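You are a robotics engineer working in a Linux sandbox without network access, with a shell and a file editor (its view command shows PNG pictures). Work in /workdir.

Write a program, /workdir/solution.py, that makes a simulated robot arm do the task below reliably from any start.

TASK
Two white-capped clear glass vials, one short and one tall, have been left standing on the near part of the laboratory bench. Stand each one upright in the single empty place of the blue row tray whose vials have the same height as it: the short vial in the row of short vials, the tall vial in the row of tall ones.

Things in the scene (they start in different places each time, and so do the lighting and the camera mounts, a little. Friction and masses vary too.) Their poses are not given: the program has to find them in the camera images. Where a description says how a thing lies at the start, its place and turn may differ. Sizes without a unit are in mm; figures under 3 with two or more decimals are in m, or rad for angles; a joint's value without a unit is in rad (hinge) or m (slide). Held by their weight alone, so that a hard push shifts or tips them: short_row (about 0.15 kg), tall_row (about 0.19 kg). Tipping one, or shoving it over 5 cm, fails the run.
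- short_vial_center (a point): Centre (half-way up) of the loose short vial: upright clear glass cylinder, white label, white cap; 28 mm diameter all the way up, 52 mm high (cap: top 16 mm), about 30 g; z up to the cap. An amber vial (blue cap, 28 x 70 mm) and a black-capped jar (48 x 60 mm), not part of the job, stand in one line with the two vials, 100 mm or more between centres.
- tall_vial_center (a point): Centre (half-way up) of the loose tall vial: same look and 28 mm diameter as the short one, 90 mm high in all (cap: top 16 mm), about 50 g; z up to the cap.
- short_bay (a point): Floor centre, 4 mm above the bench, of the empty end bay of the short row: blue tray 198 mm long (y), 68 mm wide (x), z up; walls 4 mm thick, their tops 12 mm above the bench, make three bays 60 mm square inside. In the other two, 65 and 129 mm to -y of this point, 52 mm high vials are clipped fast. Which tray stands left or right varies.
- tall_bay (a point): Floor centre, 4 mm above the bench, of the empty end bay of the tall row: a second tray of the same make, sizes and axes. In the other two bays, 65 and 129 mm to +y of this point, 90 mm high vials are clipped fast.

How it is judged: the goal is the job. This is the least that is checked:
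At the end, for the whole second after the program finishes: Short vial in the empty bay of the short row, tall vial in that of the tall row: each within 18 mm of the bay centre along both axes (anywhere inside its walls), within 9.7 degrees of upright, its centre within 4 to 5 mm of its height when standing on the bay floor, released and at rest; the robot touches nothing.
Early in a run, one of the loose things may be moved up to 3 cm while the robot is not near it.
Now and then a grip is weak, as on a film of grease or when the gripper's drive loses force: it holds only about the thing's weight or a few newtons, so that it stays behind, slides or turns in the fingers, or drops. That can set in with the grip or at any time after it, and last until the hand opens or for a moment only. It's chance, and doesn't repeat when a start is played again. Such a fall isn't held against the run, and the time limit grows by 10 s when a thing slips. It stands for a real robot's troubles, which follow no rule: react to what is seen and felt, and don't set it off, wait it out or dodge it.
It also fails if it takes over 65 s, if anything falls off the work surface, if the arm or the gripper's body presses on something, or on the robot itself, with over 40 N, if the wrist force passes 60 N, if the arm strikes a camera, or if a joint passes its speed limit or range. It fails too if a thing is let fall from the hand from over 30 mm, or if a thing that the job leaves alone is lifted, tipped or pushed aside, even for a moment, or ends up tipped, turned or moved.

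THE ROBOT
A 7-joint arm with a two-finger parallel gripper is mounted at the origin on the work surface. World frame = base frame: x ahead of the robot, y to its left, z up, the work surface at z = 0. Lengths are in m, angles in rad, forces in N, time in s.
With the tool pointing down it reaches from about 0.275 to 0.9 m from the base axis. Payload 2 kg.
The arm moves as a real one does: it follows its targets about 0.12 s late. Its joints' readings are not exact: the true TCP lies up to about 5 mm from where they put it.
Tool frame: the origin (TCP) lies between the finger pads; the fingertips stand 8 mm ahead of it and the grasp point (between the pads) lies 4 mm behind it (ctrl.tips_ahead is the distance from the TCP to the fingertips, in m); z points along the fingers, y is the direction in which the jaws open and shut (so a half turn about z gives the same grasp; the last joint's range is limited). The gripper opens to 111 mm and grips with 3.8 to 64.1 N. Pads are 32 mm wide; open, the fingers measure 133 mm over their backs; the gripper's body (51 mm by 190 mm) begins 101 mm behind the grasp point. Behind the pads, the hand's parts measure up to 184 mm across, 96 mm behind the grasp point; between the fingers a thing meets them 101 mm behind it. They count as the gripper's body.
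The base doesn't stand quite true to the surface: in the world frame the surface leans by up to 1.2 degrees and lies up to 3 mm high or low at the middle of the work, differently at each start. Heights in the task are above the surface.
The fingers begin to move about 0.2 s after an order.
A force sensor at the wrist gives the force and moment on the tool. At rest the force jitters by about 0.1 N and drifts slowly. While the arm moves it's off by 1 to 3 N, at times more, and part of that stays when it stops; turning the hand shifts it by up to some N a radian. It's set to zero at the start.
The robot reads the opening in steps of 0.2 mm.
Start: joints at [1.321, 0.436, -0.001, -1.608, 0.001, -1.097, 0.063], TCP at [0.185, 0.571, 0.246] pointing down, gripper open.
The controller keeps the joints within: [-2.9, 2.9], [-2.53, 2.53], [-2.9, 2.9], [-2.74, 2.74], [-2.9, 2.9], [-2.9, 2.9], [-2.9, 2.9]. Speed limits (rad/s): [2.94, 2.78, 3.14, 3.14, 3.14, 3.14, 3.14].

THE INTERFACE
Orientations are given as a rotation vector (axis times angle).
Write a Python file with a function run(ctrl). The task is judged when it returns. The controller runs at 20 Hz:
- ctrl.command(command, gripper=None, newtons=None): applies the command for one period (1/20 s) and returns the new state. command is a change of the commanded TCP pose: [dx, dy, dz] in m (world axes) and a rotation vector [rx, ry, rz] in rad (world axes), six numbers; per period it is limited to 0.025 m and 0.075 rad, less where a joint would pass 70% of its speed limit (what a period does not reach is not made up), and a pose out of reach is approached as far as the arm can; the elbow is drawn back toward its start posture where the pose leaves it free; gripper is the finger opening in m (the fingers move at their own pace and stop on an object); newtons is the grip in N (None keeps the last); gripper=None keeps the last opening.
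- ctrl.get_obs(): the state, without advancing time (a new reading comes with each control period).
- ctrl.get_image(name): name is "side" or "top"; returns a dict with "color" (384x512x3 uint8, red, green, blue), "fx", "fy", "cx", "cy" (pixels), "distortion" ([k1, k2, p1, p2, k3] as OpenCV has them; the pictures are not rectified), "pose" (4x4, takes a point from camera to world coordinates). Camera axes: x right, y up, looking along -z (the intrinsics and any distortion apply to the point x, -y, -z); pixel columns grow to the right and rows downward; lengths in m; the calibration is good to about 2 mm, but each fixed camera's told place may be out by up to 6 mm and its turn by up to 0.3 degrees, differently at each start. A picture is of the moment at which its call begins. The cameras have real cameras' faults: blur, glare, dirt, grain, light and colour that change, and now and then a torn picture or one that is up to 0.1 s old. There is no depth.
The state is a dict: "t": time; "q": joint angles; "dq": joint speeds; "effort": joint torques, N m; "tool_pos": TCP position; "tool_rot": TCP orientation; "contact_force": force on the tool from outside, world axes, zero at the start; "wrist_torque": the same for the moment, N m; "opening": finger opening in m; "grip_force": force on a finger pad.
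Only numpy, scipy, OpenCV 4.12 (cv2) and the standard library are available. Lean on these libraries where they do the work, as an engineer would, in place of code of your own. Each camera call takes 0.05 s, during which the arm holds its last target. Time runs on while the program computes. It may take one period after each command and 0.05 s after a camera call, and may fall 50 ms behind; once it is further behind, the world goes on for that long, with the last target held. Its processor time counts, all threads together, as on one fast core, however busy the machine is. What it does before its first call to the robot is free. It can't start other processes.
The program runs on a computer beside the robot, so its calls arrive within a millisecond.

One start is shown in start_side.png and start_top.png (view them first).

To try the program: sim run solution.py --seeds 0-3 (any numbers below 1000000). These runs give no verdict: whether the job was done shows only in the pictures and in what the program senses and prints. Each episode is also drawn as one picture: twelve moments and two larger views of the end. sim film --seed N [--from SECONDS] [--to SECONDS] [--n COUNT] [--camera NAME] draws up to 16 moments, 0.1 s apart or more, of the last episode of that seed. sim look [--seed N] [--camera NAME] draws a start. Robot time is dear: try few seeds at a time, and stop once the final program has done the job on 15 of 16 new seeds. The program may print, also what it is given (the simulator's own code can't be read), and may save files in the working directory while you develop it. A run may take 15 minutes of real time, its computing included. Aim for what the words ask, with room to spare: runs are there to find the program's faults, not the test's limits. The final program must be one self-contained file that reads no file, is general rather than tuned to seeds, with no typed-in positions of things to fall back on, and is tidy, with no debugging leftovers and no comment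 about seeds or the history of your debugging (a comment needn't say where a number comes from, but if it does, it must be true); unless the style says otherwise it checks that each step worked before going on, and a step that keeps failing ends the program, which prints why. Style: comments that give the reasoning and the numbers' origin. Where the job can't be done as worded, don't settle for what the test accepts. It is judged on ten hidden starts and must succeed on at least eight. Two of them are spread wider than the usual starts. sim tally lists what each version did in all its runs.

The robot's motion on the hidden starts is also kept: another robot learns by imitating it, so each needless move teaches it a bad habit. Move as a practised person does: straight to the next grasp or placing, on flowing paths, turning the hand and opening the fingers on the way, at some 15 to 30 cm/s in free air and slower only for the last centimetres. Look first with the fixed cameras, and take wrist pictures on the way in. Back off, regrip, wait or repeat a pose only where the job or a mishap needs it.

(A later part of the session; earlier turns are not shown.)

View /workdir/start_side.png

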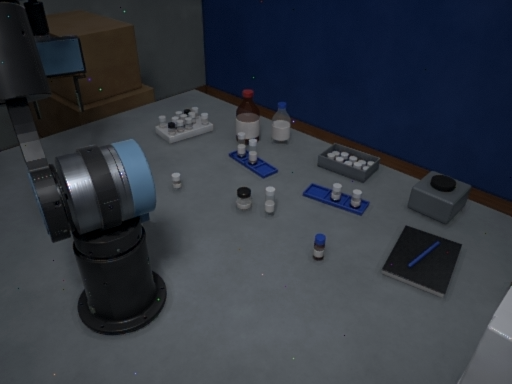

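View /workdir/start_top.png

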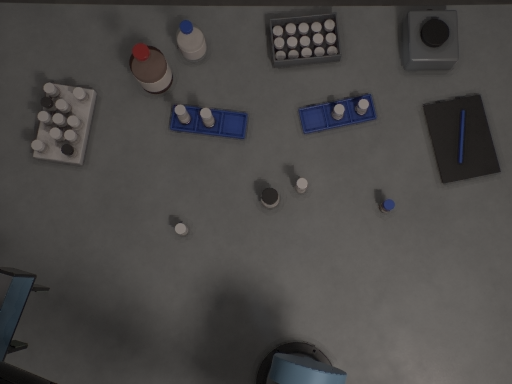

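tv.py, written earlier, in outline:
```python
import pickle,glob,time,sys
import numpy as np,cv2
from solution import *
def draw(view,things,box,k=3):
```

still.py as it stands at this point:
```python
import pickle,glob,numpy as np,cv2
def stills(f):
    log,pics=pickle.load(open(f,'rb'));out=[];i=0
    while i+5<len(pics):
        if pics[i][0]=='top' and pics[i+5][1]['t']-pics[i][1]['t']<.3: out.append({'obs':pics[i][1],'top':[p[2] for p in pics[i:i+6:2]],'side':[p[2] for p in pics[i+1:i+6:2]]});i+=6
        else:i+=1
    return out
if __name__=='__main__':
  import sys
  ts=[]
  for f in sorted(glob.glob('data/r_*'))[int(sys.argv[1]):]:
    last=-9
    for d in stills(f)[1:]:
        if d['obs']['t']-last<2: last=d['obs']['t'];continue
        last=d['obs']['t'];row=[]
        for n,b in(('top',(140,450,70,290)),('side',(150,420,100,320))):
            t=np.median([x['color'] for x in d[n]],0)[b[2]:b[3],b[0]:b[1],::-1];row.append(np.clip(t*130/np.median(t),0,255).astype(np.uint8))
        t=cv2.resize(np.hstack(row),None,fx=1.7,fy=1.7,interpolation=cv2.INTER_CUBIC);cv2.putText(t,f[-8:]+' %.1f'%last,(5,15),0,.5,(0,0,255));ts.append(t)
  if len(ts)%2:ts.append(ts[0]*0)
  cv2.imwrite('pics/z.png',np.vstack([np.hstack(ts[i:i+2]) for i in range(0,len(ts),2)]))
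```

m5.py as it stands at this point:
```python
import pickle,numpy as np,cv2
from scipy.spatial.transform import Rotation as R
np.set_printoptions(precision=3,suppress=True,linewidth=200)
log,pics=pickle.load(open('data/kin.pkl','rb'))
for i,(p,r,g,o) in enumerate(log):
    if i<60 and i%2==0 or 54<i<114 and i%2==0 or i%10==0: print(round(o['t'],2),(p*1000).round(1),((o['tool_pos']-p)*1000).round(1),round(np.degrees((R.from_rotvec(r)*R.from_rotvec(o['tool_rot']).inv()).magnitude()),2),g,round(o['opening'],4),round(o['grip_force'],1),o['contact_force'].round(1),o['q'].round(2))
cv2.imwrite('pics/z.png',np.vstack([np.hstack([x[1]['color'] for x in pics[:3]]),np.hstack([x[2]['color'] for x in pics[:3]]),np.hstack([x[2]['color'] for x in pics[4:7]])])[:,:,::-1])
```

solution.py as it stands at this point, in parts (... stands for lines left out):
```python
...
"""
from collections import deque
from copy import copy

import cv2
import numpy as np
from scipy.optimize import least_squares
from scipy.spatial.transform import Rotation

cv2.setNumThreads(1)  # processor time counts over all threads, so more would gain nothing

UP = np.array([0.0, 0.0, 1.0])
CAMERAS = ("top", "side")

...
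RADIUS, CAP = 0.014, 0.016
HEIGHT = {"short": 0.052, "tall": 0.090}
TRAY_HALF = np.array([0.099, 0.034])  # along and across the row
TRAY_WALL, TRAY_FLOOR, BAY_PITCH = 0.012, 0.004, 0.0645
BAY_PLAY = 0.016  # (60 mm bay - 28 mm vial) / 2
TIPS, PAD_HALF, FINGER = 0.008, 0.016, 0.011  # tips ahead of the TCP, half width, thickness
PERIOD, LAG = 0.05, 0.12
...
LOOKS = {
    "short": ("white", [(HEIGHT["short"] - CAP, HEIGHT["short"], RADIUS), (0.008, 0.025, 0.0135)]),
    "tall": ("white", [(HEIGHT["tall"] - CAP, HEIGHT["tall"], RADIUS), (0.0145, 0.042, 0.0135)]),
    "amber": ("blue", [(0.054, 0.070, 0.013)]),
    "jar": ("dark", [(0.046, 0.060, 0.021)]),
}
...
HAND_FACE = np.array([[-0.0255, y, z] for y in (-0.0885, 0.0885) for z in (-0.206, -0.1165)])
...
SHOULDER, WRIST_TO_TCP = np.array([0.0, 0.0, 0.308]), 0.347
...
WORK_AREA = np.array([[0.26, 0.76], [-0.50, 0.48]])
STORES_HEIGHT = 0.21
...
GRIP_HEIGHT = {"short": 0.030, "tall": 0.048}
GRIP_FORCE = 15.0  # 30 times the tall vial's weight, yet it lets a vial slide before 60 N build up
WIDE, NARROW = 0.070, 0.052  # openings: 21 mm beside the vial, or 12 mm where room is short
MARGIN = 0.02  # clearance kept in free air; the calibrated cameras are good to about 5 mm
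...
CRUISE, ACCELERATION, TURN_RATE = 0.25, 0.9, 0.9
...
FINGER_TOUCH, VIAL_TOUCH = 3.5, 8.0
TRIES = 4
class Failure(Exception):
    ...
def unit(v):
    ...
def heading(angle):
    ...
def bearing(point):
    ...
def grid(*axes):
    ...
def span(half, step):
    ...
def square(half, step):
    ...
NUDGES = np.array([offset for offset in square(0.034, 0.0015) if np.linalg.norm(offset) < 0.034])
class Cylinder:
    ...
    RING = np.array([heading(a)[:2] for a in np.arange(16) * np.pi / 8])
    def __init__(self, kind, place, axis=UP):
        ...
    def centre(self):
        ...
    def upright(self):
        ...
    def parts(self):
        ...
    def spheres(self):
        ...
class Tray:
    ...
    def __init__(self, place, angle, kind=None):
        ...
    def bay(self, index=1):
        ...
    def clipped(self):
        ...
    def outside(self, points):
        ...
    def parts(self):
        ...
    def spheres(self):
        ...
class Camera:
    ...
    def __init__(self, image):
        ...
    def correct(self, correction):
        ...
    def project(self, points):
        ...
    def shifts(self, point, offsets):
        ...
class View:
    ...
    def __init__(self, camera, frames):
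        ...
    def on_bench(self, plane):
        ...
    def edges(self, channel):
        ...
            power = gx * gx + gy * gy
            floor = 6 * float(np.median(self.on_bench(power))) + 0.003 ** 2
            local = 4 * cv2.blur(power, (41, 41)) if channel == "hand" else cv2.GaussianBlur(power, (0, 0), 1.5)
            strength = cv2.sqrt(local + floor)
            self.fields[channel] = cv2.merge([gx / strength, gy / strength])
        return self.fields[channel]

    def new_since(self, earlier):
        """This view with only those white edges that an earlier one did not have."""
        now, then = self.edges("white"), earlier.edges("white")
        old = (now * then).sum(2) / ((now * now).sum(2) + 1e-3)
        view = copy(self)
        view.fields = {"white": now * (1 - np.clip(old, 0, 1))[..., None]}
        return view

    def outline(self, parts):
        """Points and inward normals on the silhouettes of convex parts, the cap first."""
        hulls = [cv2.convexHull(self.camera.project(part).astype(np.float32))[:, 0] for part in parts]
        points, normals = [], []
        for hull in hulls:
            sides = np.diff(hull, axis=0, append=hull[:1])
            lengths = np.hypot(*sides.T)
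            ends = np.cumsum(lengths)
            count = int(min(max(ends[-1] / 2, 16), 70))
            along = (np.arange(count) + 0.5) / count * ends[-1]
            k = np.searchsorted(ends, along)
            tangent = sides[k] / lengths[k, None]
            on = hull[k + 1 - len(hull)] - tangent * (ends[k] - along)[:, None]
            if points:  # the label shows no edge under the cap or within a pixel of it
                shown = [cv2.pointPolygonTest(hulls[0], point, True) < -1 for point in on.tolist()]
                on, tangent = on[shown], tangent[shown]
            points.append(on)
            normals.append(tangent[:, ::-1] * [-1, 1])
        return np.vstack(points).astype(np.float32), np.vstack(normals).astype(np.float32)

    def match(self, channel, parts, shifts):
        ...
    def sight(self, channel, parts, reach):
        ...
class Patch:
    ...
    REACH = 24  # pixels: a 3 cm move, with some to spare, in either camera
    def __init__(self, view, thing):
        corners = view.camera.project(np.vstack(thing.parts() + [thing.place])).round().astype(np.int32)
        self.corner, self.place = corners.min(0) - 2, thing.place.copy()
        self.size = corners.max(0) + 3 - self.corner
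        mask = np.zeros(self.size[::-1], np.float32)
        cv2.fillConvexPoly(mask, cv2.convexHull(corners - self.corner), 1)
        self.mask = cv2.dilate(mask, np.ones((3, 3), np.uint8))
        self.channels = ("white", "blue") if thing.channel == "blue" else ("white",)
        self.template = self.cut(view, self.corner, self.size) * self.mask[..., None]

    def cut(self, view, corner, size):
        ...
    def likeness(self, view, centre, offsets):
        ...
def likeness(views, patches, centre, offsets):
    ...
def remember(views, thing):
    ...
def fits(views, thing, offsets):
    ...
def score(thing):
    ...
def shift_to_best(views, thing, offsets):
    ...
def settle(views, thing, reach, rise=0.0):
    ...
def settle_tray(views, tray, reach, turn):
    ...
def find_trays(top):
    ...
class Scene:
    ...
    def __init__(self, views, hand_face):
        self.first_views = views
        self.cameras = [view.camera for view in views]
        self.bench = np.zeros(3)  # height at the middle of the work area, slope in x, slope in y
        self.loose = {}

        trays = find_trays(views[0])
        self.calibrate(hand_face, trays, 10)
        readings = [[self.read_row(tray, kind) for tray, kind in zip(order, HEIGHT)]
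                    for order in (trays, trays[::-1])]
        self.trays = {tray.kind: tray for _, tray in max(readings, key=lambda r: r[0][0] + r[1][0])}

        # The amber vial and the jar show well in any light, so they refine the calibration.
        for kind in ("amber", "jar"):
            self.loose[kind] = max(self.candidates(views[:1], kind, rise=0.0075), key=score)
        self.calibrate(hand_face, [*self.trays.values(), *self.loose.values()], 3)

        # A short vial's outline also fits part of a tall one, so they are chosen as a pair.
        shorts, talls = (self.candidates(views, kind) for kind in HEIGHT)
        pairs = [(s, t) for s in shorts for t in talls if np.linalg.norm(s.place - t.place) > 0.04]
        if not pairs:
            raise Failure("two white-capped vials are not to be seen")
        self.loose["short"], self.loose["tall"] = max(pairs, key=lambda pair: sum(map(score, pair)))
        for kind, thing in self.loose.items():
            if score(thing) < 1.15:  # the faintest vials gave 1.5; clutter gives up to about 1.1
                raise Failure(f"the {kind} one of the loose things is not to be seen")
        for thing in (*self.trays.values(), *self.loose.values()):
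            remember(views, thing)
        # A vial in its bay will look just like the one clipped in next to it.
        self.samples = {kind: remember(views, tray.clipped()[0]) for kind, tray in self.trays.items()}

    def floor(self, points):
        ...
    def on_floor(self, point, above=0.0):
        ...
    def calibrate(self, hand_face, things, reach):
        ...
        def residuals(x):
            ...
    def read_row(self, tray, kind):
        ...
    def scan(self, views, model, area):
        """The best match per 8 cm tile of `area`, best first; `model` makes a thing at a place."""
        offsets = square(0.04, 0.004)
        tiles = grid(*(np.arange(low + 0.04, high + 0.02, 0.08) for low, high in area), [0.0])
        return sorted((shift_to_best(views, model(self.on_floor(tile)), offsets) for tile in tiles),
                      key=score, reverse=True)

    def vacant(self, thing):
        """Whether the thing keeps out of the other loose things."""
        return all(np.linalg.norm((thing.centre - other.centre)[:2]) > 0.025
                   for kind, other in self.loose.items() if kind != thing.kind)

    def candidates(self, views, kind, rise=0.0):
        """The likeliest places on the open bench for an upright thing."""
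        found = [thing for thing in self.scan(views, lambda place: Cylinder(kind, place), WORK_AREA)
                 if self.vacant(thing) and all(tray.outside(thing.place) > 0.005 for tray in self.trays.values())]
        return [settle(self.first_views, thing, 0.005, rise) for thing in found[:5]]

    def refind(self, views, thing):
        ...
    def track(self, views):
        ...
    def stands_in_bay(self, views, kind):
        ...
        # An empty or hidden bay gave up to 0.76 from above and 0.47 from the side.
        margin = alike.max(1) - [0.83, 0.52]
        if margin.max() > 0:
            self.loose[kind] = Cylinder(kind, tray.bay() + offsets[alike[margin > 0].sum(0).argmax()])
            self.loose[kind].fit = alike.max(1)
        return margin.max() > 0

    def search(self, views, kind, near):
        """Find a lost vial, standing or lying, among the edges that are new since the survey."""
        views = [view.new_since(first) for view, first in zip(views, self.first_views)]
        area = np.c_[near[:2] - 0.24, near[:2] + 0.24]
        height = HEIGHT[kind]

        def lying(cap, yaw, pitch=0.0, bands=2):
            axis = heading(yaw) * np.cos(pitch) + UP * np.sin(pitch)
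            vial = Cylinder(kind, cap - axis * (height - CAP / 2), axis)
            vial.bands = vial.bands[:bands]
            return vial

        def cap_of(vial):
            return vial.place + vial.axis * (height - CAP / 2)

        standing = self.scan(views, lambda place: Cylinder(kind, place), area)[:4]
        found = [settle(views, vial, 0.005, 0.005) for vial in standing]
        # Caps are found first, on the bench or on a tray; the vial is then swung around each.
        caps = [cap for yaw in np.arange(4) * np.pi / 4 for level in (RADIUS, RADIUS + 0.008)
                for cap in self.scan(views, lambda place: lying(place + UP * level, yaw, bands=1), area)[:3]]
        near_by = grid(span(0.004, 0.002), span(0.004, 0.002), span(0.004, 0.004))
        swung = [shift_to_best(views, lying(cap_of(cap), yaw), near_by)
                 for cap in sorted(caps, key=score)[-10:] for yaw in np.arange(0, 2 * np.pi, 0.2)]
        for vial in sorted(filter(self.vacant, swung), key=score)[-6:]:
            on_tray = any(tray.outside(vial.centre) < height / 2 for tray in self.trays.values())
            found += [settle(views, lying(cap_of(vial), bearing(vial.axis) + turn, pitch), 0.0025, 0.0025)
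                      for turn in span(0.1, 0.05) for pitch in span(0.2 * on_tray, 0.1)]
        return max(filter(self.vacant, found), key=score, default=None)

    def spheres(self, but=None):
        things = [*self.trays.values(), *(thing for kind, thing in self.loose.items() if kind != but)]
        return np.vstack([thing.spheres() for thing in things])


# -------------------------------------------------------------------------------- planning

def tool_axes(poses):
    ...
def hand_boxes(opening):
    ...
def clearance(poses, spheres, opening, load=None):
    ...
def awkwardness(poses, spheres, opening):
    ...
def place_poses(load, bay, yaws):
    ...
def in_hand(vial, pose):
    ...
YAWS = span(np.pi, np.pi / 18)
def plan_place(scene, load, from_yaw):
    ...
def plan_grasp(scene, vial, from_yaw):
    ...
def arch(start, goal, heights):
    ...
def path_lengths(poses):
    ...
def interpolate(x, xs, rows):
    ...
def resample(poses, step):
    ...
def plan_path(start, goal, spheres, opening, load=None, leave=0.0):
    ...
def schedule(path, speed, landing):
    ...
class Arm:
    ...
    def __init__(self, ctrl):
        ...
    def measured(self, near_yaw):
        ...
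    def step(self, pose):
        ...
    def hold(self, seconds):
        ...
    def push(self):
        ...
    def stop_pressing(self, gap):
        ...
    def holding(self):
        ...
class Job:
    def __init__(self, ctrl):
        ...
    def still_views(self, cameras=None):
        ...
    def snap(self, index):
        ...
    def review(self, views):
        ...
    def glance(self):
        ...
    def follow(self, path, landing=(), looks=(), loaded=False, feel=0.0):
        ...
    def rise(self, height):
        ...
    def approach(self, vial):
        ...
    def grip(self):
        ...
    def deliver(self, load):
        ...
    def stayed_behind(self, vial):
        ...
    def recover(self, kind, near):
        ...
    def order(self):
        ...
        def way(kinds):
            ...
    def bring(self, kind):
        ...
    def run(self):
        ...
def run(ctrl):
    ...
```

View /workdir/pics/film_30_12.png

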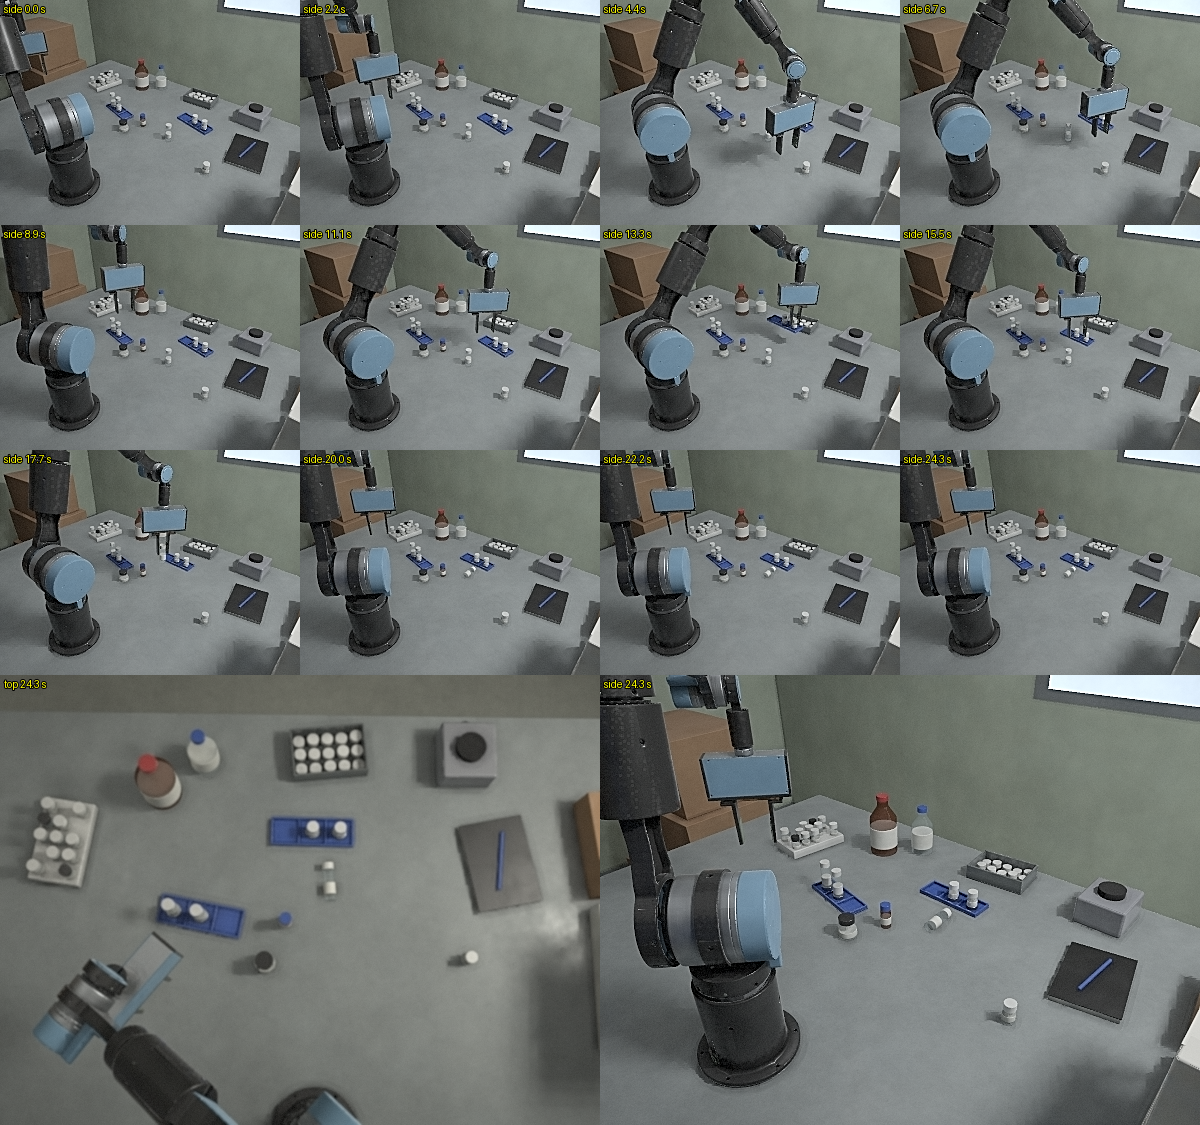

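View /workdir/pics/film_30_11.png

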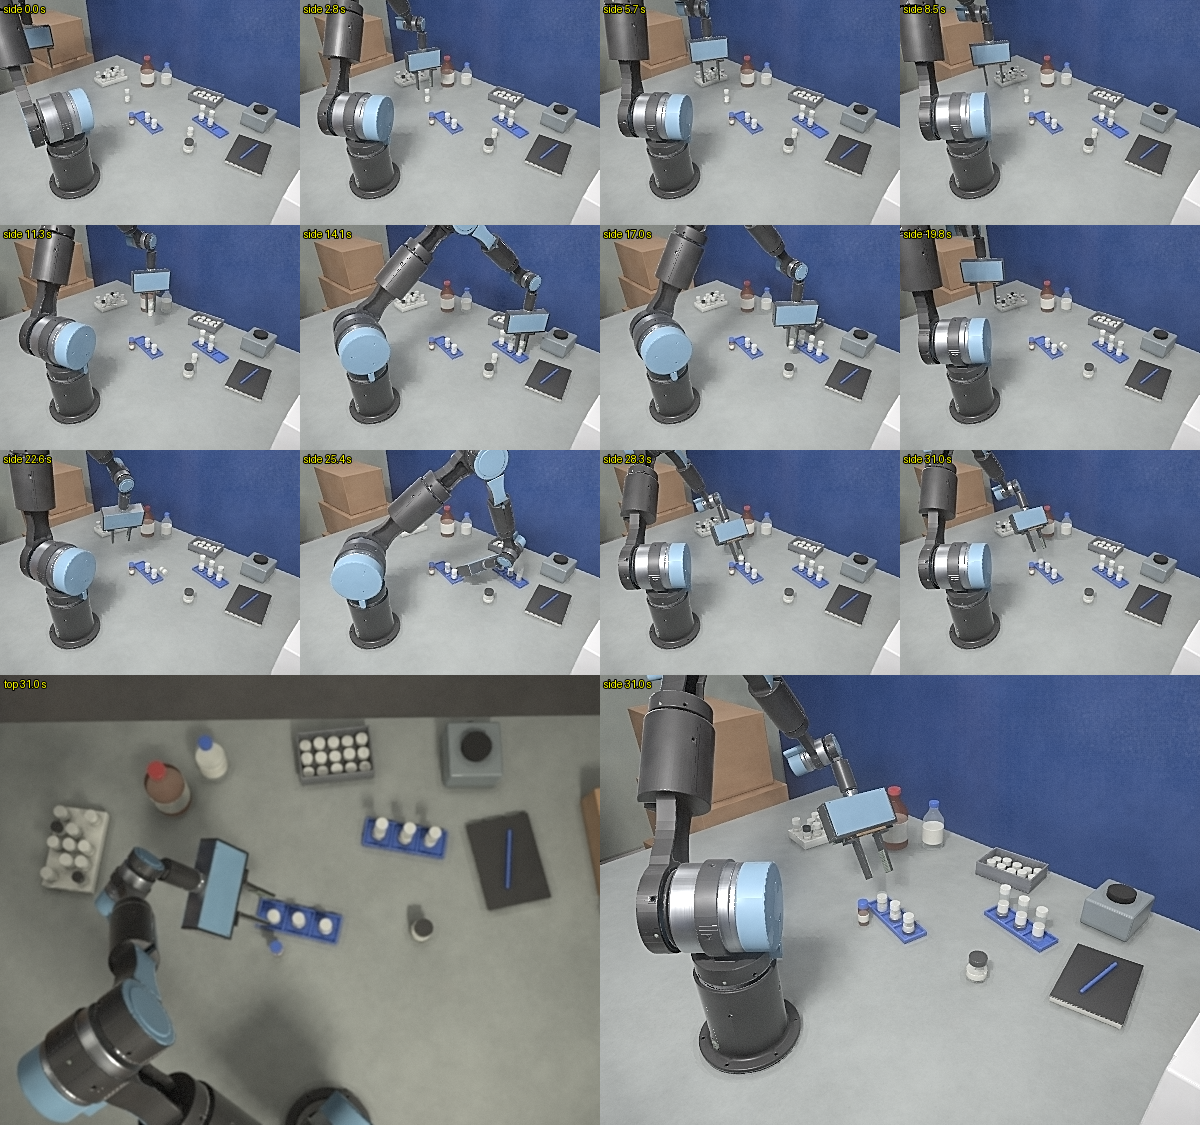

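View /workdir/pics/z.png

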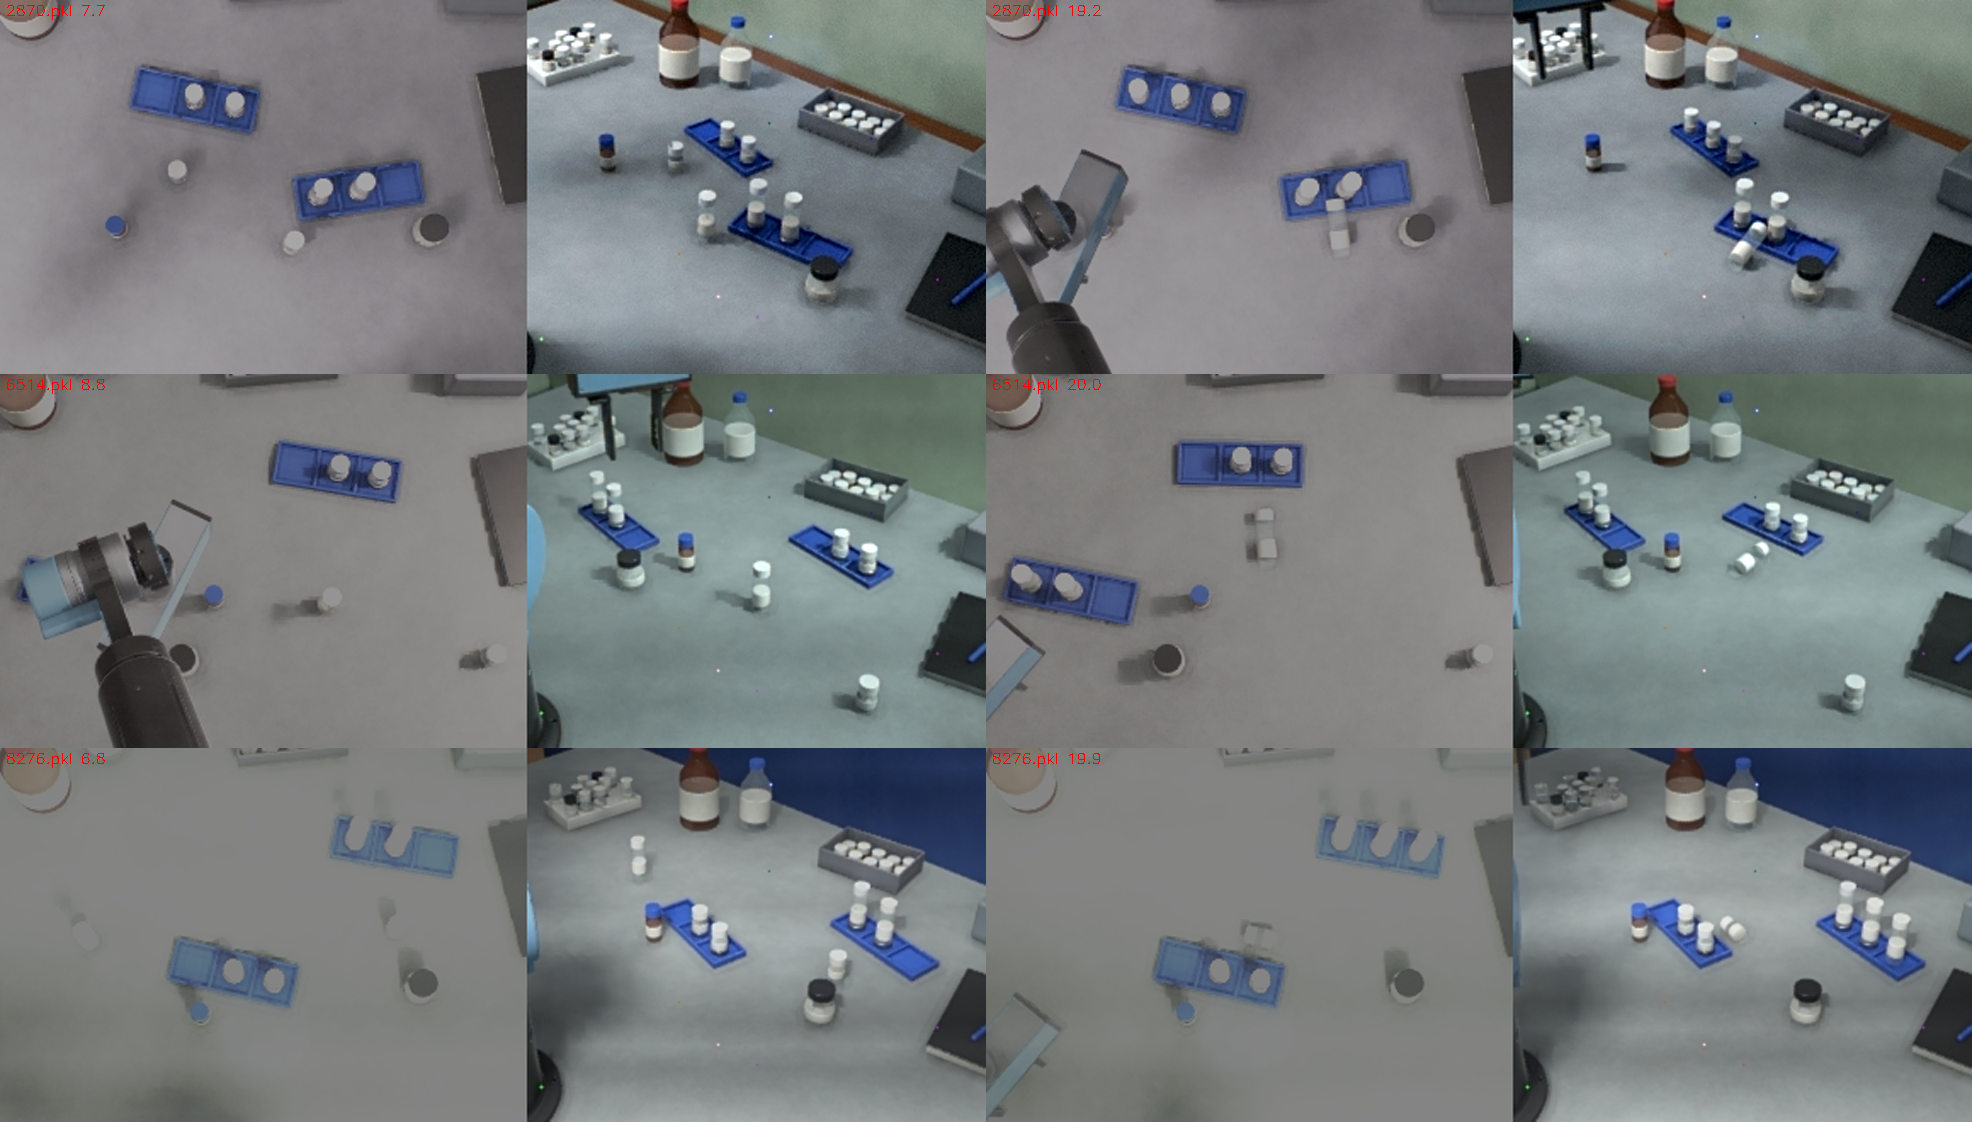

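```bash
cd /workdir; python3 - <<'E'
s=open('solution.py').read()
def rep(a,b):
    global s
    assert s.count(a)==1,a
    s=s.replace(a,b)
def cut(a,b,new):
    global s
    i=s.index(a);j=s.index(b,i);s=s[:i]+new+s[j:]
cut("    def new_since(","    def outline(",'''    def silhouette(self, things):
        """Mask of the pixels that show the cylinders, their edges included."""
        mask = np.zeros(self.white.shape, np.uint8)
        for thing in things:
            corners = self.camera.project(np.vstack(thing.parts() + [thing.place]))
            cv2.fillConvexPoly(mask, cv2.convexHull(corners.round().astype(np.int32)), 1)
        return cv2.dilate(mask, np.ones((3, 3), np.uint8)) > 0

    def unexplained(self, earlier, gone, known):
        """This view with only the white edges that belong neither to the `known` cylinders nor to
        the background, as an earlier view shows it outside the `gone` ones."""
        now, then = self.edges("white"), earlier.edges("white")
        old = np.clip((now * then).sum(2) / ((now * now).sum(2) + 1e-3), 0, 1)
        old[self.silhouette(gone)] = 0
        old[self.silhouette(known)] = 1
        view = copy(self)
        view.fields = {"white": now * (1 - old)[..., None]}
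        return view

''')
rep('''        self.corner, self.place = corners.min(0) - 2''','''        self.corner, self.place = corners.min(0) - 2''')
rep('''        # A vial in its bay will look''','''        self.origins = {kind: copy(self.loose[kind]) for kind in HEIGHT}
        # A vial in its bay will look''')
cut("    def vacant(","    def candidates(",'''    def cylinders(self):
        return [*self.loose.values(), *(vial for tray in self.trays.values() for vial in tray.clipped())]

    def vacant(self, thing):
        """Whether the thing keeps out of all known vials and the jar (by 7 mm, for the error)."""
        own, others = thing.spheres(), np.vstack([other.spheres() for other in self.cylinders()])
        return (cdist(own[:, :3], others[:, :3]) > own[:, 3:] + others[:, 3] - 0.007).all()

''')
rep("from scipy.spatial.transform","from scipy.spatial.distance import cdist\nfrom scipy.spatial.transform")
cut("    def search(self","        height = HEIGHT[kind]",'''    def search(self, views, kind, area):
        """The likeliest pose, standing or lying, of a lost vial in an area; None if there is none."""
        views = [view.unexplained(first, [self.origins[kind]], self.cylinders())
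                 for view, first in zip(views, self.first_views)]
''')
rep('''    def spheres(self, but=None):
        things = [*self.trays.values(), *(thing for kind, thing in self.loose.items() if kind != but)]''','''    def spheres(self, but=None):
        things = [*self.trays.values(), *(thing for kind, thing in self.loose.items() if kind != but)]''')
open('solution.py','w').write(s)
E
cat > ts.py <<'E'
import pickle,glob,sys,time
from tv import *
from still import stills
ts=[]
for f in sorted(glob.glob('data/r_*'))[int(sys.argv[1]):]:
    st=stills(f);s,_=mk(st[0]);last=-9;log,pics=pickle.load(open(f,'rb'));L0=dict(s.loose)
    for d in st[1:]:
        t=d['obs']['t']
        if t-last<2: last=t;continue
        last=t;v=[View(c,[x['color'] for x in d[n]]) for c,n in zip(s.cameras,CAMERAS)]
        s.loose=dict(L0);s.track(v);lost=[]
        for k in HEIGHT:
            if not s.stands_in_bay(v,k) and s.refind(v,L0[k]) is None: lost.append(k)
        if not lost: lost=[min(HEIGHT,key=lambda k:np.linalg.norm(L0[k].place-[o for _,g,o in log if g==0 and o['t']<t][-1]['tool_pos']))]
        for k in lost:
            s.loose.pop(k);t0=time.process_time();r=s.search(v,k,WORK_AREA);dt=time.process_time()-t0
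            print(f[-8:],round(t,1),k,'%.2fs'%dt,(r.place*1000).round(),r.axis,r.fit,end=' ')
            if not r.upright:
                fl=[settle(v,Cylinder(k,r.place+r.axis*(r.height+e),-r.axis),.005,.0025) for e in(0,.004,.008)];print('raw',score(settle(v,copy(r),.0025)).round(2),'flip',max(map(score,fl)).round(2),end='')
            s.loose[k]=r;q=s.search(v,k,WORK_AREA);print(' next',q and score(q).round(2))
            row=[]
            for w in v:
                u=w.camera.project(r.centre)[0].astype(int);b=(u[0]-25,u[0]+25,u[1]-25,u[1]+25);row+=[draw(w,[(r.parts()[:1],(0,0,255)),(r.parts()[1:],(0,255,0))],b,5),draw(w,[],b,5)]
            ts.append(np.hstack(row))
if len(ts)%2:ts.append(ts[0]*0)
cv2.imwrite('pics/z.png',np.vstack([np.hstack(ts[i:i+2]) for i in range(0,len(ts),2)]))
E
python3 ts.py 9
```

View /workdir/pics/z.png

```text
2870.pkl 7.7 short 1.18s [535. 128.   2.] [0. 0. 1.] [1.2 0.8]  next 0.87
2870.pkl 19.2 tall 1.46s [ 513. -136.   25.] [-0.99 -0.16  0.  ] [0.75 0.62] raw 1.56 flip 1.89 next 0.95
6514.pkl 8.8 short 1.13s [ 391. -353.    3.] [0. 0. 1.] [0.81 0.95]  next 1.07
6514.pkl 20.0 tall 1.18s [640. -23.  17.] [-0.99 -0.11  0.  ] [0.64 0.84] raw 1.56 flip 1.37 next 1.24
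8276.pkl 6.8 tall 1.10s [532. 289.  -2.] [0. 0. 1.] [0.97 1.21]  next 0.98
8276.pkl 19.9 short 1.08s [543.  30.  15.] [-0.21 -0.98  0.  ] [0.93 0.93] raw 2.01 flip 1.83 next 0.93
```

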